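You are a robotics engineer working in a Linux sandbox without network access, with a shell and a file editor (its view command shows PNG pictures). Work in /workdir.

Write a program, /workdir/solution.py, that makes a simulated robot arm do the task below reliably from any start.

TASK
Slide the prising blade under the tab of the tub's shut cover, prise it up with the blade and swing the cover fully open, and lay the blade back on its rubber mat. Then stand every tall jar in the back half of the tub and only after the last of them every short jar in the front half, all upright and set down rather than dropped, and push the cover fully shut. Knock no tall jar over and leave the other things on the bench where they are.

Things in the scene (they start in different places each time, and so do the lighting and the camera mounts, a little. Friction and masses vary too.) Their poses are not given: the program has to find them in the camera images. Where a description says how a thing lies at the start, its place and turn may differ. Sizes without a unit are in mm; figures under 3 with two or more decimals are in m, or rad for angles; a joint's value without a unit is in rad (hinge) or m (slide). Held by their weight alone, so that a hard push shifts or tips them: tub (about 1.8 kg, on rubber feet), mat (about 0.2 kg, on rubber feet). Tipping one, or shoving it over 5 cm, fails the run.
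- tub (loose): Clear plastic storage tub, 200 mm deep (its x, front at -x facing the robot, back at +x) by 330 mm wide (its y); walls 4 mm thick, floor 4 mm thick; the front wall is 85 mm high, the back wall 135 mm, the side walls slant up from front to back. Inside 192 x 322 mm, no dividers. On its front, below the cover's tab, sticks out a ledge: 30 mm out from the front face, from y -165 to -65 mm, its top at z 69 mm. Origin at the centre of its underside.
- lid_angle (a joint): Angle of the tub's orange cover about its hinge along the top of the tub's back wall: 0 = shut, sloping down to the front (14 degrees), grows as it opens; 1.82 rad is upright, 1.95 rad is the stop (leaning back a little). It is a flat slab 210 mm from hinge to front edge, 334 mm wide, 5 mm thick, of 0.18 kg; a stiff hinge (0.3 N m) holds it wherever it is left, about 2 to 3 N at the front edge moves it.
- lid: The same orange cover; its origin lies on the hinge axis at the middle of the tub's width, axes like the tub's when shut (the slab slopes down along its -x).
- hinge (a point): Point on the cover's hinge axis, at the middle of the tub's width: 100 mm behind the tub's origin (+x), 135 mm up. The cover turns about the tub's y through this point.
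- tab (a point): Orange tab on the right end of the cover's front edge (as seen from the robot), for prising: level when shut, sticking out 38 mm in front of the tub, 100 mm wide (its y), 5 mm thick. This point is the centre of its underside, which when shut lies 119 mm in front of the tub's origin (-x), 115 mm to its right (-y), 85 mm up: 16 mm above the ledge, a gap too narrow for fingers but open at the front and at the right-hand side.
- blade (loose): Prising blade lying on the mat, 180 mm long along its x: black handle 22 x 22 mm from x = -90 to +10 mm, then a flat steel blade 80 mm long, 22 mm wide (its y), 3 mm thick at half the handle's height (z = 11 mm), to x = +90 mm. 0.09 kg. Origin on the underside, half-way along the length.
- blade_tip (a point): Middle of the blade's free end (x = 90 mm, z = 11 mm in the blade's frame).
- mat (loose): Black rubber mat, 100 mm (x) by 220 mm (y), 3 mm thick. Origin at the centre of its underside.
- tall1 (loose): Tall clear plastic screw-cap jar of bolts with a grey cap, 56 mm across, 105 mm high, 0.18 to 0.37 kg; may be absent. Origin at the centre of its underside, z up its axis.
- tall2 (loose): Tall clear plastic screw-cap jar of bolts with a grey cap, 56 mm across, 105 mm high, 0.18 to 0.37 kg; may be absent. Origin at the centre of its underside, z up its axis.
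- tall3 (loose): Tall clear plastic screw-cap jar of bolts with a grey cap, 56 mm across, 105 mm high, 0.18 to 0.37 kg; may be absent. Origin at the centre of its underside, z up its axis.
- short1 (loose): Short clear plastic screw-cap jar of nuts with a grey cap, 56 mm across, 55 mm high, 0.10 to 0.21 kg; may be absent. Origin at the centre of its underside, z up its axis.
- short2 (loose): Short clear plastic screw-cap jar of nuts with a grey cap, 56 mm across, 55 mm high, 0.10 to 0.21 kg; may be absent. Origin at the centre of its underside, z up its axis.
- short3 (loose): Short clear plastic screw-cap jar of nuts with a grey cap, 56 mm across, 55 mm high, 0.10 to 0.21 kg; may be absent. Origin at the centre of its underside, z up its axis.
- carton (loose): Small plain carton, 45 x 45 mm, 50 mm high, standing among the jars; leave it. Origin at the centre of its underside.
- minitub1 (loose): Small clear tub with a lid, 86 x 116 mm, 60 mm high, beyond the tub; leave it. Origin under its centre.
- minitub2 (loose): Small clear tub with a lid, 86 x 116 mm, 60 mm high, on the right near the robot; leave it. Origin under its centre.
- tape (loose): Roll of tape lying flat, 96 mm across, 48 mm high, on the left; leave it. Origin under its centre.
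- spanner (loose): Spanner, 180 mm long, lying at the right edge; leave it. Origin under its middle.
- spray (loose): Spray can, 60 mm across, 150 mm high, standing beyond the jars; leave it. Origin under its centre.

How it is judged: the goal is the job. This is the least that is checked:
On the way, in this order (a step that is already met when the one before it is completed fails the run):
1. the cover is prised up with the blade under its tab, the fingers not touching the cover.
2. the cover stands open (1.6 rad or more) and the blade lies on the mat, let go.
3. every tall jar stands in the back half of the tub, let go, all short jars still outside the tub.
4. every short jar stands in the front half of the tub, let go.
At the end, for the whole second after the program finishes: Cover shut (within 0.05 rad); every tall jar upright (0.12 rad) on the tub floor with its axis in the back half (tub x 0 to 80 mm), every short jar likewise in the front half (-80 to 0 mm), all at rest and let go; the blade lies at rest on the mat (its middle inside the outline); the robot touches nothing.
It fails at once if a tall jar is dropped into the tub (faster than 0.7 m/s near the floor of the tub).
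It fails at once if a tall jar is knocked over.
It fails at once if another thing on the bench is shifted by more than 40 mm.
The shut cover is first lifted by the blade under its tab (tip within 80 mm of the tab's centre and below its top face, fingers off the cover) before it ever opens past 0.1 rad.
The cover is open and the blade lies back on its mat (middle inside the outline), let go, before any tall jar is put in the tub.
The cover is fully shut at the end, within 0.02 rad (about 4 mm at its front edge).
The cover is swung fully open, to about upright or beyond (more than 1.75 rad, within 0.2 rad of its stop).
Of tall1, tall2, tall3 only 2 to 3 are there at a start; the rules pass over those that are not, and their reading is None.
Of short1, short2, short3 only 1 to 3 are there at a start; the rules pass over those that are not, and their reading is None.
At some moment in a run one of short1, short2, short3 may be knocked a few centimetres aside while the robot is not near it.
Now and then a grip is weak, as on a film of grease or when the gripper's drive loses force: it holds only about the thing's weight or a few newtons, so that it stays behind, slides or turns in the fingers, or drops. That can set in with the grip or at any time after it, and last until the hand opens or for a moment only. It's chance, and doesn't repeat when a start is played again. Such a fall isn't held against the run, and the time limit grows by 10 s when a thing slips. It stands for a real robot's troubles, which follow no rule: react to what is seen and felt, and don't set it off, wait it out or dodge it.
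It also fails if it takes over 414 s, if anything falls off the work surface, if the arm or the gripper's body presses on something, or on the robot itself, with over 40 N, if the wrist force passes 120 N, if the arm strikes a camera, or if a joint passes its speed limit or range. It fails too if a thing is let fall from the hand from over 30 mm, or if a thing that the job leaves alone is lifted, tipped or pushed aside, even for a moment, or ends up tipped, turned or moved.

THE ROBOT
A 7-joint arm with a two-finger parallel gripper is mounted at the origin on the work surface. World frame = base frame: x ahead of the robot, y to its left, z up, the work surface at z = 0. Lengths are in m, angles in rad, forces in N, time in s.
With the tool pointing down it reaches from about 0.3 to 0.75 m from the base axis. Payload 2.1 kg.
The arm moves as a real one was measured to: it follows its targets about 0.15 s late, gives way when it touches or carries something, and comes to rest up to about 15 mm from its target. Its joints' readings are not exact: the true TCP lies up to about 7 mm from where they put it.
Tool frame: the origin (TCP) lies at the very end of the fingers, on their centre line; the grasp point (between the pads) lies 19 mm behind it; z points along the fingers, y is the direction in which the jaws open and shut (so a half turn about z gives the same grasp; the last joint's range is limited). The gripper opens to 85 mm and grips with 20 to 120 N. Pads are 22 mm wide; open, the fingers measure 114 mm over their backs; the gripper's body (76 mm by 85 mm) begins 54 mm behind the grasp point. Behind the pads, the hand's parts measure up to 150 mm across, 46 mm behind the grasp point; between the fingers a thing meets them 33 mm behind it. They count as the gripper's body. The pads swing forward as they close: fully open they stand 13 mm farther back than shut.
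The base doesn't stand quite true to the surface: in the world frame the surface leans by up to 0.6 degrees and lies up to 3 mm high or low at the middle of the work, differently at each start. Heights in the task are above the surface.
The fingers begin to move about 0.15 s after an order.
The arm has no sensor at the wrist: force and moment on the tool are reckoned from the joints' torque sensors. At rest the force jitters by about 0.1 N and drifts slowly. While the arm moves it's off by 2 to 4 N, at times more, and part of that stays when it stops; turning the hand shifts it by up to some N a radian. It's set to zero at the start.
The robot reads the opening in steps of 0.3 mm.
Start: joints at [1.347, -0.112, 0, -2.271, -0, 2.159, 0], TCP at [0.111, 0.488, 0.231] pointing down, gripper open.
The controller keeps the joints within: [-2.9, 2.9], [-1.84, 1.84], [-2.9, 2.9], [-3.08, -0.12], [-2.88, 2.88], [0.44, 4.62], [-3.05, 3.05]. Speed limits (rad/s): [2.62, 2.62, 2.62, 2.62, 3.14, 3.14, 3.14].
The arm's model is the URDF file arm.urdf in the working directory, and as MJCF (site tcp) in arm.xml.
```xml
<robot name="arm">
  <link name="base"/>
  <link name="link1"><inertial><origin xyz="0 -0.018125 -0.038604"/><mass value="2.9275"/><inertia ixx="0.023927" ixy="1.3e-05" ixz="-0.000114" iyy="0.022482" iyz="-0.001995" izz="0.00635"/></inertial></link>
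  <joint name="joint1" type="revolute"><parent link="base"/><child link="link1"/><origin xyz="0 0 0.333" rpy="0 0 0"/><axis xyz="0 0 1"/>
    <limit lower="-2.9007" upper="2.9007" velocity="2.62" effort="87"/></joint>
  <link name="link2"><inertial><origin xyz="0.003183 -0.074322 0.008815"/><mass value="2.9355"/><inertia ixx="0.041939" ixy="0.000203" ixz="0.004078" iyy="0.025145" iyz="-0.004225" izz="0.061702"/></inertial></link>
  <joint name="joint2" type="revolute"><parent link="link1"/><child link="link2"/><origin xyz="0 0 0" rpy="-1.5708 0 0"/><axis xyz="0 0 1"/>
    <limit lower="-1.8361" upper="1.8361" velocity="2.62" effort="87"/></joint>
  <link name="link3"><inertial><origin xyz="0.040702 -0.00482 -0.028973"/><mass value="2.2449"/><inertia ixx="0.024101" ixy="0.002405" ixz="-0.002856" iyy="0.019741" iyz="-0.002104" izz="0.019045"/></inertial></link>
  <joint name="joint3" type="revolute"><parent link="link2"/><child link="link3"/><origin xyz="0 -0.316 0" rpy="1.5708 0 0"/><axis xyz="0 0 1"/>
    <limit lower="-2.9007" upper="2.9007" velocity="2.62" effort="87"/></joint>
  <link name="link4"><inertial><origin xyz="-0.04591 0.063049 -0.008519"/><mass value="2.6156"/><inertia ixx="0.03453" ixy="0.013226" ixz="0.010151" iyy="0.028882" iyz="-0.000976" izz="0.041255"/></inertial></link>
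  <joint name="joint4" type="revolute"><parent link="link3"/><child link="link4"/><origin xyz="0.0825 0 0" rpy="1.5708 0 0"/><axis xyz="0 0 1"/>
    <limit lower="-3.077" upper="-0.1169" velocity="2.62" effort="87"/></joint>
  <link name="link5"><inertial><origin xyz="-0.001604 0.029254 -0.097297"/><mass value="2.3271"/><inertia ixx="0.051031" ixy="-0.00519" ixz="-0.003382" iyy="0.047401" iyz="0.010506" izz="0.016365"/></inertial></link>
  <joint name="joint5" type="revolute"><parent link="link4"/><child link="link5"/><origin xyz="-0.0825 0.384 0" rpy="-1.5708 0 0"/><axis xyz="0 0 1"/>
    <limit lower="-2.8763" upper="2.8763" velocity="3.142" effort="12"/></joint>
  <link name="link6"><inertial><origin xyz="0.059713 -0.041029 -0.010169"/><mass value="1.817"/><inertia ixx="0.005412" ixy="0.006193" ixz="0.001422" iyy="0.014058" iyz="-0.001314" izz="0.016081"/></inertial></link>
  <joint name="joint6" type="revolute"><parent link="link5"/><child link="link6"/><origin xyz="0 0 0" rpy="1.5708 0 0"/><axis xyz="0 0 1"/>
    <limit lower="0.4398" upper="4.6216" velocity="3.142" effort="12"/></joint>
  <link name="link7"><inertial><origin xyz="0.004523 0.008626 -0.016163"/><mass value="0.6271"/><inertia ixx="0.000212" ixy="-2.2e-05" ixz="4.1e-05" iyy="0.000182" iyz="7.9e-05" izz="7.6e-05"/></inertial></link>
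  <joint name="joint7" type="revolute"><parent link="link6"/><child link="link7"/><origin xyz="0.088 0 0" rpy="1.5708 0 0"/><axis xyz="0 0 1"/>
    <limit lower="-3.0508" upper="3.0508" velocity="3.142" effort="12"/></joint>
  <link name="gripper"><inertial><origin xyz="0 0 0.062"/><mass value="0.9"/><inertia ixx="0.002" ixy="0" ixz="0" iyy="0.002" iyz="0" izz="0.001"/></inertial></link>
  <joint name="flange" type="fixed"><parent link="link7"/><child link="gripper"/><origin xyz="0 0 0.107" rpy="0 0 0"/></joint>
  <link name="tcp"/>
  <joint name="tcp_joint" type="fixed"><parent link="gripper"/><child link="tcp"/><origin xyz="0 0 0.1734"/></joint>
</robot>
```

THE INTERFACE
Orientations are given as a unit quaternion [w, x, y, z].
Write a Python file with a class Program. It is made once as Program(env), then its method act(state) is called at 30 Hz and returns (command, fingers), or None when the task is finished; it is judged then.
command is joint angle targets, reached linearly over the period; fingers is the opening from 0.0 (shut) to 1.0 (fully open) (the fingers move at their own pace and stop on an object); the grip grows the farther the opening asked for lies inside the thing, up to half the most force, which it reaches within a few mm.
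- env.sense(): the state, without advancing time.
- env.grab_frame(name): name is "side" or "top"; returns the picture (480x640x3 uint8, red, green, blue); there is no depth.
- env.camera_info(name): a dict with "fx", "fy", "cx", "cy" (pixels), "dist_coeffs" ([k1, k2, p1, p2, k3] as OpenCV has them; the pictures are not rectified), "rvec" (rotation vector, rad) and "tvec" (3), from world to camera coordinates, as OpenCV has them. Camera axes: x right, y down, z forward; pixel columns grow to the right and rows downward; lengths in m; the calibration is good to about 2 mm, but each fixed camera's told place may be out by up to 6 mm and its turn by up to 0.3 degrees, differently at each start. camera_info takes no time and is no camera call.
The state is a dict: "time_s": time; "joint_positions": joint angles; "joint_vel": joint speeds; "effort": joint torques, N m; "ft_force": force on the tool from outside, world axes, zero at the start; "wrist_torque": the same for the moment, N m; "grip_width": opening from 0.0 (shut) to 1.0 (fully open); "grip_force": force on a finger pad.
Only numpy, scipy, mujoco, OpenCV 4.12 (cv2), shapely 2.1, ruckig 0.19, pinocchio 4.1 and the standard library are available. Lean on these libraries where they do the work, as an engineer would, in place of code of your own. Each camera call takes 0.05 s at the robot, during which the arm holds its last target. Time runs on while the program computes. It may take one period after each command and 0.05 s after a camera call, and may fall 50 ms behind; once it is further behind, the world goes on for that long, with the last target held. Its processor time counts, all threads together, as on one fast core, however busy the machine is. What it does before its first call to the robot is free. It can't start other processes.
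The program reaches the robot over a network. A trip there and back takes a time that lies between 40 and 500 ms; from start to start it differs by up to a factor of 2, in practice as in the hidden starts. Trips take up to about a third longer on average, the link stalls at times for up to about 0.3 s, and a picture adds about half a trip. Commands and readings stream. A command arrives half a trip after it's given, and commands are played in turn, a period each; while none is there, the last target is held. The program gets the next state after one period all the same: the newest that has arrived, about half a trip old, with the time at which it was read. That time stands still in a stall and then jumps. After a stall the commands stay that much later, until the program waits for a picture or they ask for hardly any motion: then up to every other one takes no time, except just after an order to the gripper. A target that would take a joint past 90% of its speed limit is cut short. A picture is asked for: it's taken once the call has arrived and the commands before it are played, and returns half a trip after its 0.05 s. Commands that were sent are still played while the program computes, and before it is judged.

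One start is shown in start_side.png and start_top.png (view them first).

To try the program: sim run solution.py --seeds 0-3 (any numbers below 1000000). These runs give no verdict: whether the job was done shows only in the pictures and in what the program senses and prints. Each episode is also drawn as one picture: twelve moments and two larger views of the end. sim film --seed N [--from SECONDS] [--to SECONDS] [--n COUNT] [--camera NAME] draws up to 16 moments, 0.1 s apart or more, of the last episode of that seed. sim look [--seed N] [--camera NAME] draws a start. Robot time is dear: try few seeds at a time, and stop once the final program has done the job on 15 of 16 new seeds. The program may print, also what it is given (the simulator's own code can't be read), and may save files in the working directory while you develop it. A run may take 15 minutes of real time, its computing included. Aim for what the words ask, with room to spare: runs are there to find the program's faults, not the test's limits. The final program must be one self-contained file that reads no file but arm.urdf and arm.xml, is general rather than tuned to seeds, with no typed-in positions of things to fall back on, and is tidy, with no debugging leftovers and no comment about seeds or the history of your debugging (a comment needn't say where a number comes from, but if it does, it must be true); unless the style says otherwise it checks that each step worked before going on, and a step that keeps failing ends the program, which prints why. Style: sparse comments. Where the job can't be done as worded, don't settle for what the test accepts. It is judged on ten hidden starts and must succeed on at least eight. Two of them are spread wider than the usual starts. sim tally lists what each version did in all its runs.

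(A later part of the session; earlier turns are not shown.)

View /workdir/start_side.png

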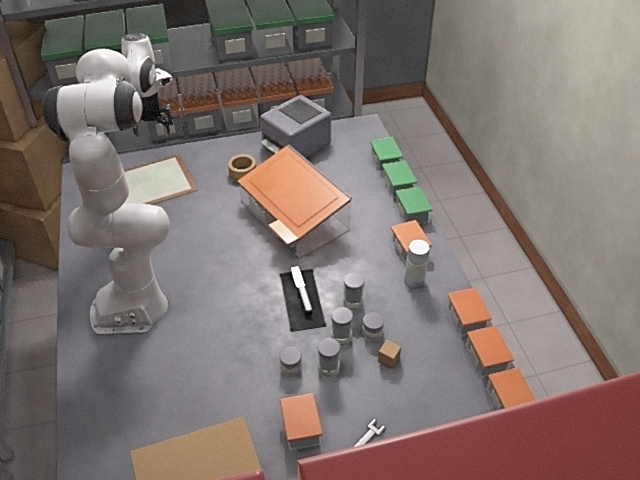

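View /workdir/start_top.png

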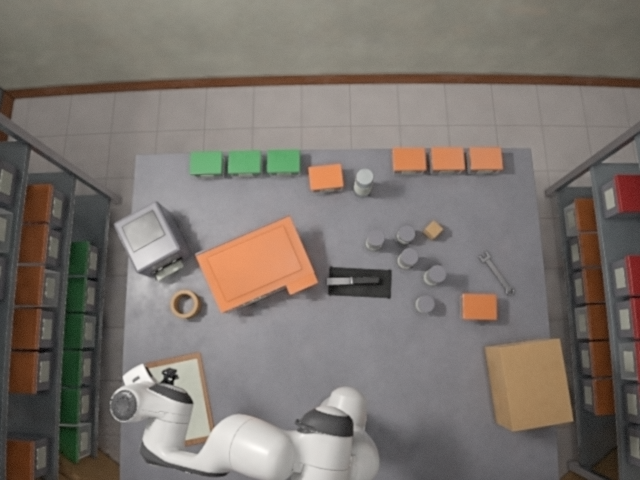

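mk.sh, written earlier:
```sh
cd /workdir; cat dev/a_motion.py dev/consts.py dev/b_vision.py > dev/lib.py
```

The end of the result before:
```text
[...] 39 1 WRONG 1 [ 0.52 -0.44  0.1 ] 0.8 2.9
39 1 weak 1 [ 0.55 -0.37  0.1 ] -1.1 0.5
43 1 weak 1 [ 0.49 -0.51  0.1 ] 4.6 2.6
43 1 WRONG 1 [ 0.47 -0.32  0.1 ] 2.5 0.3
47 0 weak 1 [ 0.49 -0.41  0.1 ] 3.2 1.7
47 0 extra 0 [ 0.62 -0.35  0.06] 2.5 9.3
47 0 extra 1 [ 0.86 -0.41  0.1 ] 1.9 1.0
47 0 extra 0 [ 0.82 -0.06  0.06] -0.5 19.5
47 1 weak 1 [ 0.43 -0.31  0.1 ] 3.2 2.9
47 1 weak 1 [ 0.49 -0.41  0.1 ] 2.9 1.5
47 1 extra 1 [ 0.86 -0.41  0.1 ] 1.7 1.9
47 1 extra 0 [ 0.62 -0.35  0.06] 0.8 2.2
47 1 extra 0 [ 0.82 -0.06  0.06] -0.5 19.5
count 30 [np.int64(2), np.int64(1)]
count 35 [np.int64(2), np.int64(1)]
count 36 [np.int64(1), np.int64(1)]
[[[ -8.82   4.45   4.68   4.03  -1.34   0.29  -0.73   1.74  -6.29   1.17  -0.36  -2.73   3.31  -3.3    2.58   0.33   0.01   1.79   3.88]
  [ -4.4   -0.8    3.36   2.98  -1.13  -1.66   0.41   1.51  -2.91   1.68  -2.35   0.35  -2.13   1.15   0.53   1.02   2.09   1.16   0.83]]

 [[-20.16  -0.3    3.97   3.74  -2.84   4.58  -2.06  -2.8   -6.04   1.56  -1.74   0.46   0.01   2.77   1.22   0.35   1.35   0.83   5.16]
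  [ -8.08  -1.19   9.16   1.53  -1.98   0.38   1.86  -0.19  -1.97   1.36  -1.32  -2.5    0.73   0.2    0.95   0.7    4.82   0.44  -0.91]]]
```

```bash
cd /workdir; cat > dev/j6.py <<'E'
from off import *
D=pickle.load(open('data/feat.pkl','rb'));N=pickle.load(open('data/new.pkl','rb'));LAB=pickle.load(open('data/lab.pkl','rb'));T=[];IDX=[];TR=[]
for s in range(48):
    R,im,cam,sim,scam,tub,mat=D[s];TR.append([])
    for v,k,p,m in N[s]:
        if np.hypot(*p[:2])>.8 or v<-3:continue
        t=[c for q,c,w in LAB[s] if w>1.2 and np.linalg.norm((p-q)[:2])<(.006 if c==k else .03)]
        if t and t[0]==k and m>4 and v>-1:TR[s].append((p,k));continue
        az=azimuth(cam.centre-p);u=cam.project(p);d=cam.project(p+.01*heading(az))-u;d/=np.linalg.norm(d)
        A=np.array([[d[1],-d[0]],[d[0],d[1]]])*4;M=np.c_[A,np.array([65,55])-A@u]
        w=cv2.warpAffine(im,M,(130,150),flags=cv2.INTER_CUBIC);w=((w-np.median(w))*3+128).clip(0,255).astype(np.uint8)
        q=cam.slide(p,.055)
        for h in(.055,.105):
            b=cam.slide(p,h)*[1,1,0]+.028*heading(az);y=int((A@cam.project(b)+M[:,2])[1]);cv2.line(w,(0,y),(14,y),(255,255,0) if h<.06 else(0,255,0),2)
        u=scam.project(p);M=np.c_[np.eye(2)*2.4,np.array([45,55])-2.4*u];w2=cv2.warpAffine(sim,M,(90,150),flags=cv2.INTER_CUBIC);w2=(w2/np.median(sim[200:300,200:400])*128).clip(0,255).astype(np.uint8);cv2.circle(w2,(45,55),2,(0,0,255),-1)
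        w=np.hstack([w,w2]);cv2.putText(w,'%d:%s%d %.0f'%(len(IDX),'st'[k],s,v),(2,13),0,.5,(255,0,0),2);T.append(w);IDX.append((s,p,k))
pickle.dump((TR,IDX),open('data/idx.pkl','wb'));print(len(T));T+=[T[0]*0]*(-len(T)%8)
cv2.imwrite('/tmp/T.png',np.vstack([np.hstack(T[i:i+8]) for i in range(0,len(T),8)])[...,::-1])
E
python dev/j6.py
```

View /tmp/T.png

```text
59
```

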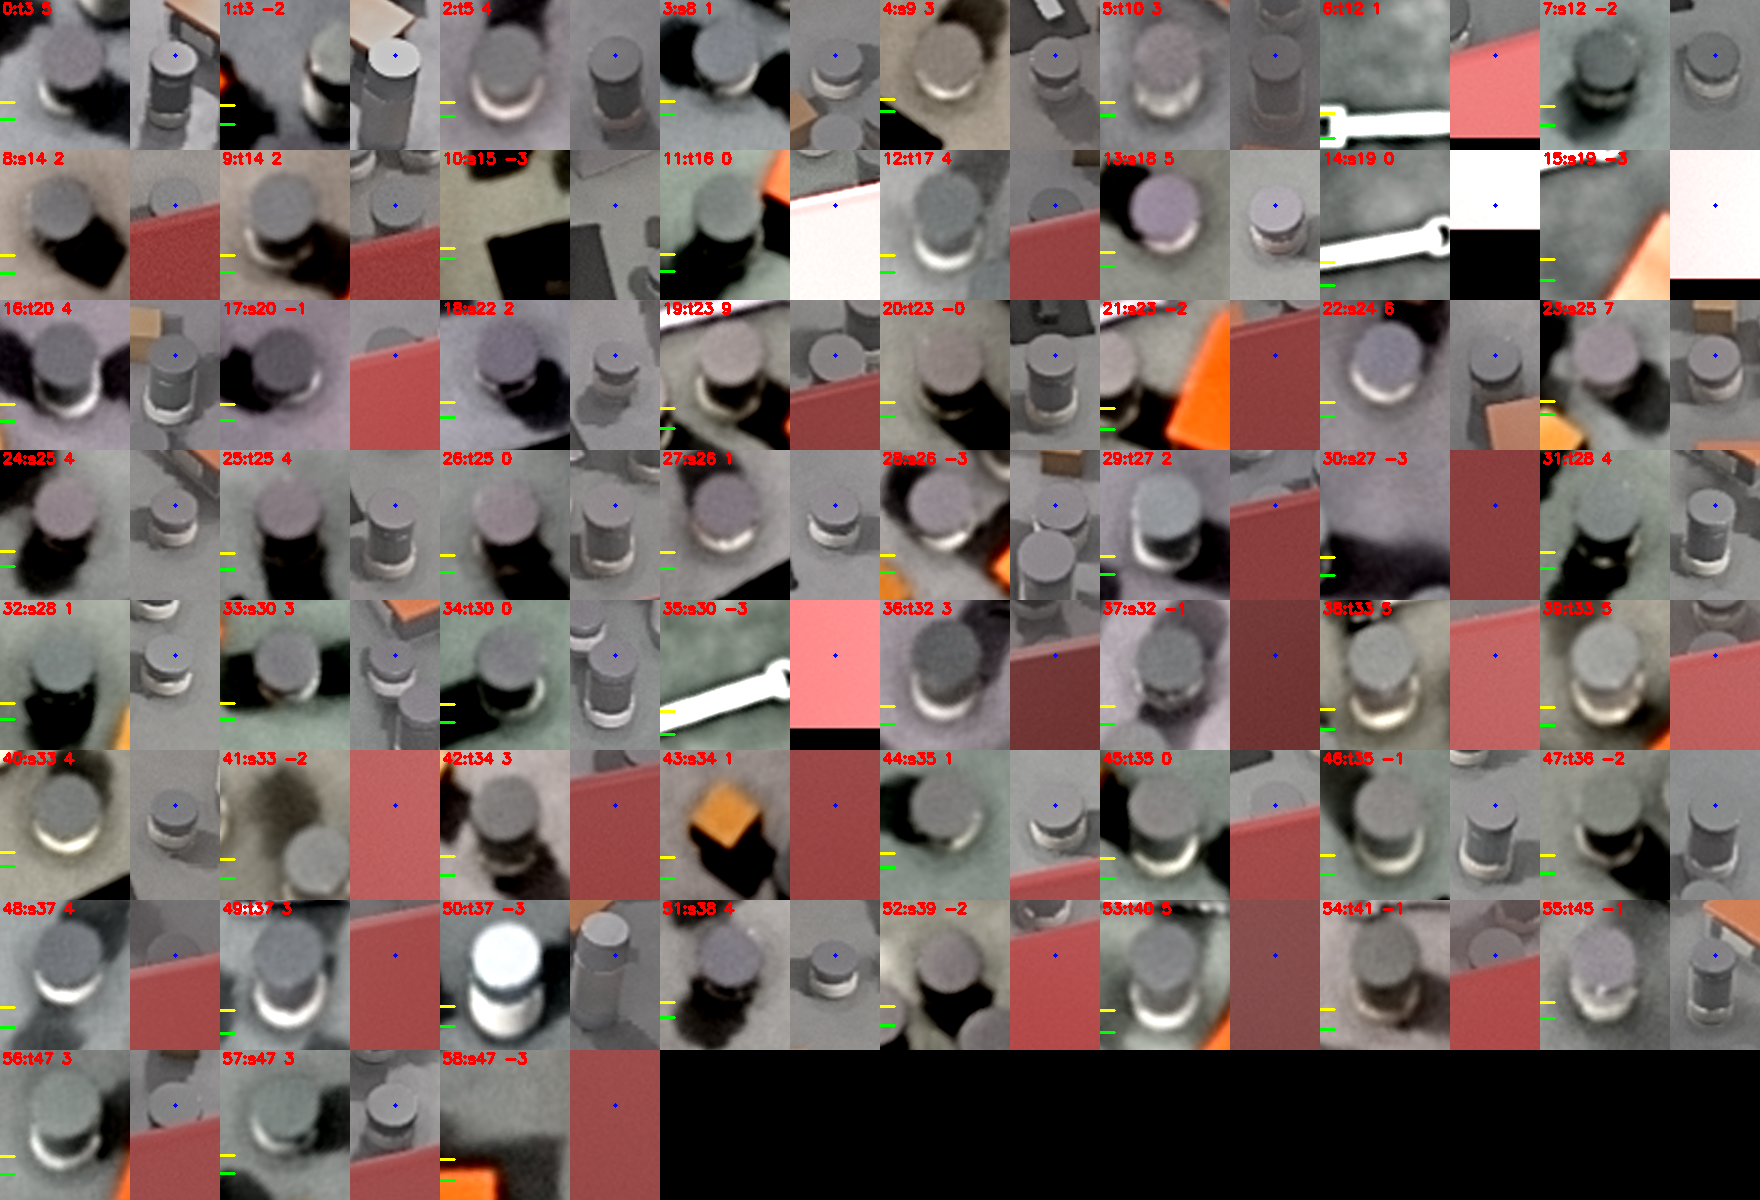

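```bash
cd /workdir; python - <<'E'
import pickle
TR,IDX=pickle.load(open('data/idx.pkl','rb'))
for i,(s,p,k) in enumerate(IDX):
    if i not in(1,6,10,14,15,21,30,35,41,43,50,58):TR[s].append((p,k))
pickle.dump(TR,open('data/truth.pkl','wb'));print([(s,[sum(k==j for p,k in t) for j in(0,1)]) for s,t in enumerate(TR)])
s=open('dev/b_vision.py').read()
s=s.replace('''             along(near(height, half=1.5)),
             along(near(height, -JAR_RADIUS, 1.5)),
''','''             along(near(height, half=0.8)),
             along(near(height, -JAR_RADIUS, 0.8)),
             along(*(arc(height * UP, r, 0.8, 2.35, 9) for r in (JAR_RADIUS, -JAR_RADIUS))),
''').replace('''             along(near(-0.03)),
''','''             along(near(-0.03)),
             along(near(0.024)),
             along(near(0.05)),
''')
open('dev/b_vision.py','w').write(s)
s=open('dev/j4.py').read()
s=s.replace("B=B[(B[:,0]>.2)&(B[:,0]<.92)&(B[:,1]>-.65)&(B[:,1]<.3)]","B=B[(np.hypot(B[:,0],B[:,1])<.85)&(B[:,0]>.2)&(B[:,1]<.3)]").replace("B=O[np.arange(len(B)),a.argmax(1)]","B=O[np.arange(len(B)),a.argmax(1)];B=B[(a.max(1)>.25)&(sample(top.colour,top.camera.project(B))<.25)]")
open('dev/j4.py','w').write(s)
s=open('dev/j5.py').read()
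s=s.replace("NT=19","NT=22").replace("NT+10","NT+11").replace("v<1.5 or m<3","v<(0 if not hide else -1) or m<(2 if not hide else 0)").replace("lam=.05","lam=.1")
open('dev/j5.py','w').write(s)
E
sh dev/mk.sh; python dev/j4.py; python dev/j5.py
```

```text
[(0, [1, 2]), (1, [3, 2]), (2, [1, 2]), (3, [3, 2]), (4, [1, 2]), (5, [3, 2]), (6, [2, 2]), (7, [2, 3]), (8, [2, 3]), (9, [1, 2]), (10, [2, 2]), (11, [1, 2]), (12, [3, 2]), (13, [3, 2]), (14, [3, 3]), (15, [3, 3]), (16, [2, 3]), (17, [1, 2]), (18, [1, 3]), (19, [1, 3]), (20, [3, 2]), (21, [1, 2]), (22, [1, 2]), (23, [2, 3]), (24, [1, 3]), (25, [3, 2]), (26, [2, 3]), (27, [3, 2]), (28, [2, 2]), (29, [2, 3]), (30, [2, 1]), (31, [3, 3]), (32, [3, 2]), (33, [3, 2]), (34, [1, 2]), (35, [3, 2]), (36, [1, 2]), (37, [1, 2]), (38, [2, 2]), (39, [3, 3]), (40, [2, 2]), (41, [1, 3]), (42, [2, 3]), (43, [3, 3]), (44, [1, 3]), (45, [3, 3]), (46, [2, 3]), (47, [3, 2])]
1.5432918071746826 34
4 0 extra 0 [ 0.26 -0.74  0.05] -0.6 3.0
4 1 extra 0 [ 0.26 -0.74  0.05] -0.6 3.0
8 0 extra 0 [ 0.27 -0.7   0.05] -1.6 3.6
8 1 extra 0 [ 0.27 -0.7   0.05] -1.6 3.6
12 0 extra 1 [ 0.49 -0.61  0.1 ] 3.5 5.9
12 1 extra 1 [ 0.49 -0.61  0.1 ] 3.5 5.9
12 1 WRONG 0 [ 0.32 -0.37  0.05] 0.2 0.1
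12 1 WRONG 1 [ 0.47 -0.4   0.1 ] -1.0 2.1
12 1 weak 0 [ 0.46 -0.52  0.05] -1.2 2.7
12 1 weak 0 [ 0.59 -0.39  0.06] -2.4 5.6
20 0 weak 0 [ 0.45 -0.38  0.05] -2.0 10.3
20 1 WRONG 1 [ 0.6  -0.31  0.1 ] 1.7 0.8
20 1 WRONG 1 [ 0.44 -0.37  0.1 ] -0.3 0.9
20 1 extra 0 [ 0.27 -0.72  0.05] -1.7 2.0
32 0 extra 0 [ 0.54 -0.04  0.05] -0.8 16.2
32 1 extra 0 [ 0.54 -0.04  0.05] -0.8 16.2
36 0 extra 0 [ 0.81 -0.11  0.05] -2.4 2.1
36 1 extra 0 [ 0.43 -0.35  0.05] -2.2 2.2
36 1 extra 0 [ 0.81 -0.11  0.05] -2.4 2.1
44 1 extra 1 [ 0.48 -0.29  0.1 ] -1.8 0.7
5 1 extra 1 [ 0.35 -0.33  0.1 ] 1.5 4.9
9 0 extra 0 [ 0.31 -0.63  0.05] -1.8 4.0
9 1 extra 0 [ 0.31 -0.63  0.05] -1.8 4.0
21 1 extra 0 [ 0.47 -0.28  0.05] -2.5 4.4
25 1 extra 0 [ 0.53 -0.32  0.05] -2.5 1.0
29 1 extra 0 [ 0.52 -0.3   0.05] -0.1 3.9
33 0 extra 0 [ 0.4  -0.33  0.05] 5.6 16.9
33 0 extra 1 [ 0.75 -0.14  0.1 ] -1.7 6.0
33 0 extra 0 [ 0.78 -0.05  0.05] -2.5 15.1
33 1 extra 0 [ 0.4  -0.33  0.05] 0.1 0.0
33 1 extra 1 [ 0.75 -0.14  0.1 ] -1.7 6.0
33 1 extra 0 [ 0.78 -0.05  0.05] -2.5 15.1
41 1 WRONG 1 [ 0.41 -0.27  0.1 ] 2.0 0.8
45 0 extra 0 [ 0.55 -0.23  0.05] 5.7 23.4
45 1 extra 0 [ 0.55 -0.23  0.05] 5.7 23.4
6 0 weak 1 [ 0.53 -0.21  0.1 ] -1.6 2.0
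6 1 weak 0 [ 0.35 -0.35  0.05] -1.0 1.6
6 1 weak 1 [ 0.53 -0.21  0.1 ] -1.6 2.0
10 0 extra 1 [ 0.41 -0.24  0.1 ] 0.9 10.4
10 1 extra 1 [ 0.41 -0.24  0.1 ] 0.9 10.4
14 0 extra 0 [ 0.77 -0.14  0.05] -1.8 0.7
14 1 extra 0 [ 0.77 -0.14  0.05] -1.8 0.7
18 1 WRONG 0 [ 0.58 -0.34  0.05] 5.0 1.1
22 0 extra 1 [ 0.44 -0.58  0.1 ] -1.3 8.8
22 1 extra 1 [ 0.44 -0.58  0.1 ] -1.3 8.8
26 0 weak 0 [ 0.44 -0.43  0.05] -0.5 12.3
26 1 extra 0 [ 0.26 -0.74  0.05] -2.4 2.6
30 0 extra 1 [ 0.49 -0.31  0.1 ] 3.2 12.2
30 0 extra 0 [ 0.46 -0.57  0.06] -0.9 1.0
30 1 extra 1 [ 0.49 -0.31  0.1 ] 1.1 0.9
30 1 extra 0 [ 0.46 -0.57  0.06] -0.9 1.0
34 0 extra 0 [ 0.25 -0.56  0.05] -1.2 3.9
34 1 extra 0 [ 0.25 -0.56  0.05] -1.2 3.9
42 1 extra 0 [ 0.25 -0.52  0.05] 0.3 4.5
42 1 extra 0 [ 0.48 -0.35  0.05] -0.5 2.6
46 0 extra 1 [ 0.81 -0.1   0.1 ] -1.4 2.9
46 1 extra 1 [ 0.81 -0.1   0.1 ] -1.4 2.9
15 0 extra 0 [ 0.52 -0.09  0.05] -1.3 14.6
15 0 weak 0 [ 0.53 -0.42  0.05] -2.9 15.7
15 1 extra 0 [ 0.52 -0.09  0.05] -1.3 14.6
15 1 WRONG 1 [ 0.53 -0.41  0.1 ] -3.1 2.4
19 0 extra 0 [ 0.48 -0.63  0.05] 2.6 15.7
19 1 extra 0 [ 0.48 -0.63  0.05] 2.6 15.7
19 1 WRONG 1 [ 0.51 -0.38  0.1 ] -0.3 2.3
23 1 WRONG 0 [ 0.5  -0.32  0.05] -2.8 0.9
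31 0 extra 1 [ 0.82 -0.15  0.1 ] -1.0 19.0
31 0 extra 0 [ 0.54 -0.15  0.05] -1.7 13.1
31 0 extra 0 [ 0.57 -0.61  0.05] -2.3 3.2
31 1 extra 1 [ 0.82 -0.15  0.1 ] -1.0 19.0
31 1 extra 0 [ 0.54 -0.15  0.05] -1.7 13.1
31 1 extra 0 [ 0.57 -0.61  0.05] -2.3 3.2
35 0 extra 0 [ 0.27 -0.75  0.05] -2.3 0.3
35 1 extra 0 [ 0.27 -0.75  0.05] -2.3 0.3
39 0 MISS 0 [ 0.53 -0.46  0.05]
39 1 WRONG 1 [ 0.52 -0.44  0.1 ] -1.7 4.7
43 0 extra 0 [ 0.57 -0.09  0.05] -2.4 7.7
43 1 extra 0 [ 0.57 -0.09  0.05] -2.4 7.7
count 6 [np.int64(2), np.int64(1)]
[[[ -8.55   1.98   0.58   4.31  -1.04  -2.17   0.44  -0.36   2.49  -3.17   2.26   0.32  -1.62   0.04  -1.25   3.51   1.35   2.54   0.05   0.55   2.2    8.19]
  [ -2.34  -0.54   2.96   1.83  -0.98  -1.16  -0.65  -0.08   1.53  -2.5    2.3   -3.52  -0.37   0.73   0.55  -0.27   1.2    1.53   0.35   0.12   2.08  -0.33]]

 [[-27.33   4.38   0.22   0.84   0.84  -5.14   3.37  -0.94  -1.56  -1.93   1.43   0.66   1.33   1.5    1.     2.52  -0.01  -1.95   1.73   0.06   4.92   7.1 ]
  [ -1.02   1.25   4.35   2.96  -0.29  -2.32   2.45   2.3    0.66   1.26   0.51  -1.52   1.43   0.42  -0.85   0.15   0.18  -0.81  -0.26   0.42   1.91  -0.58]]]
```

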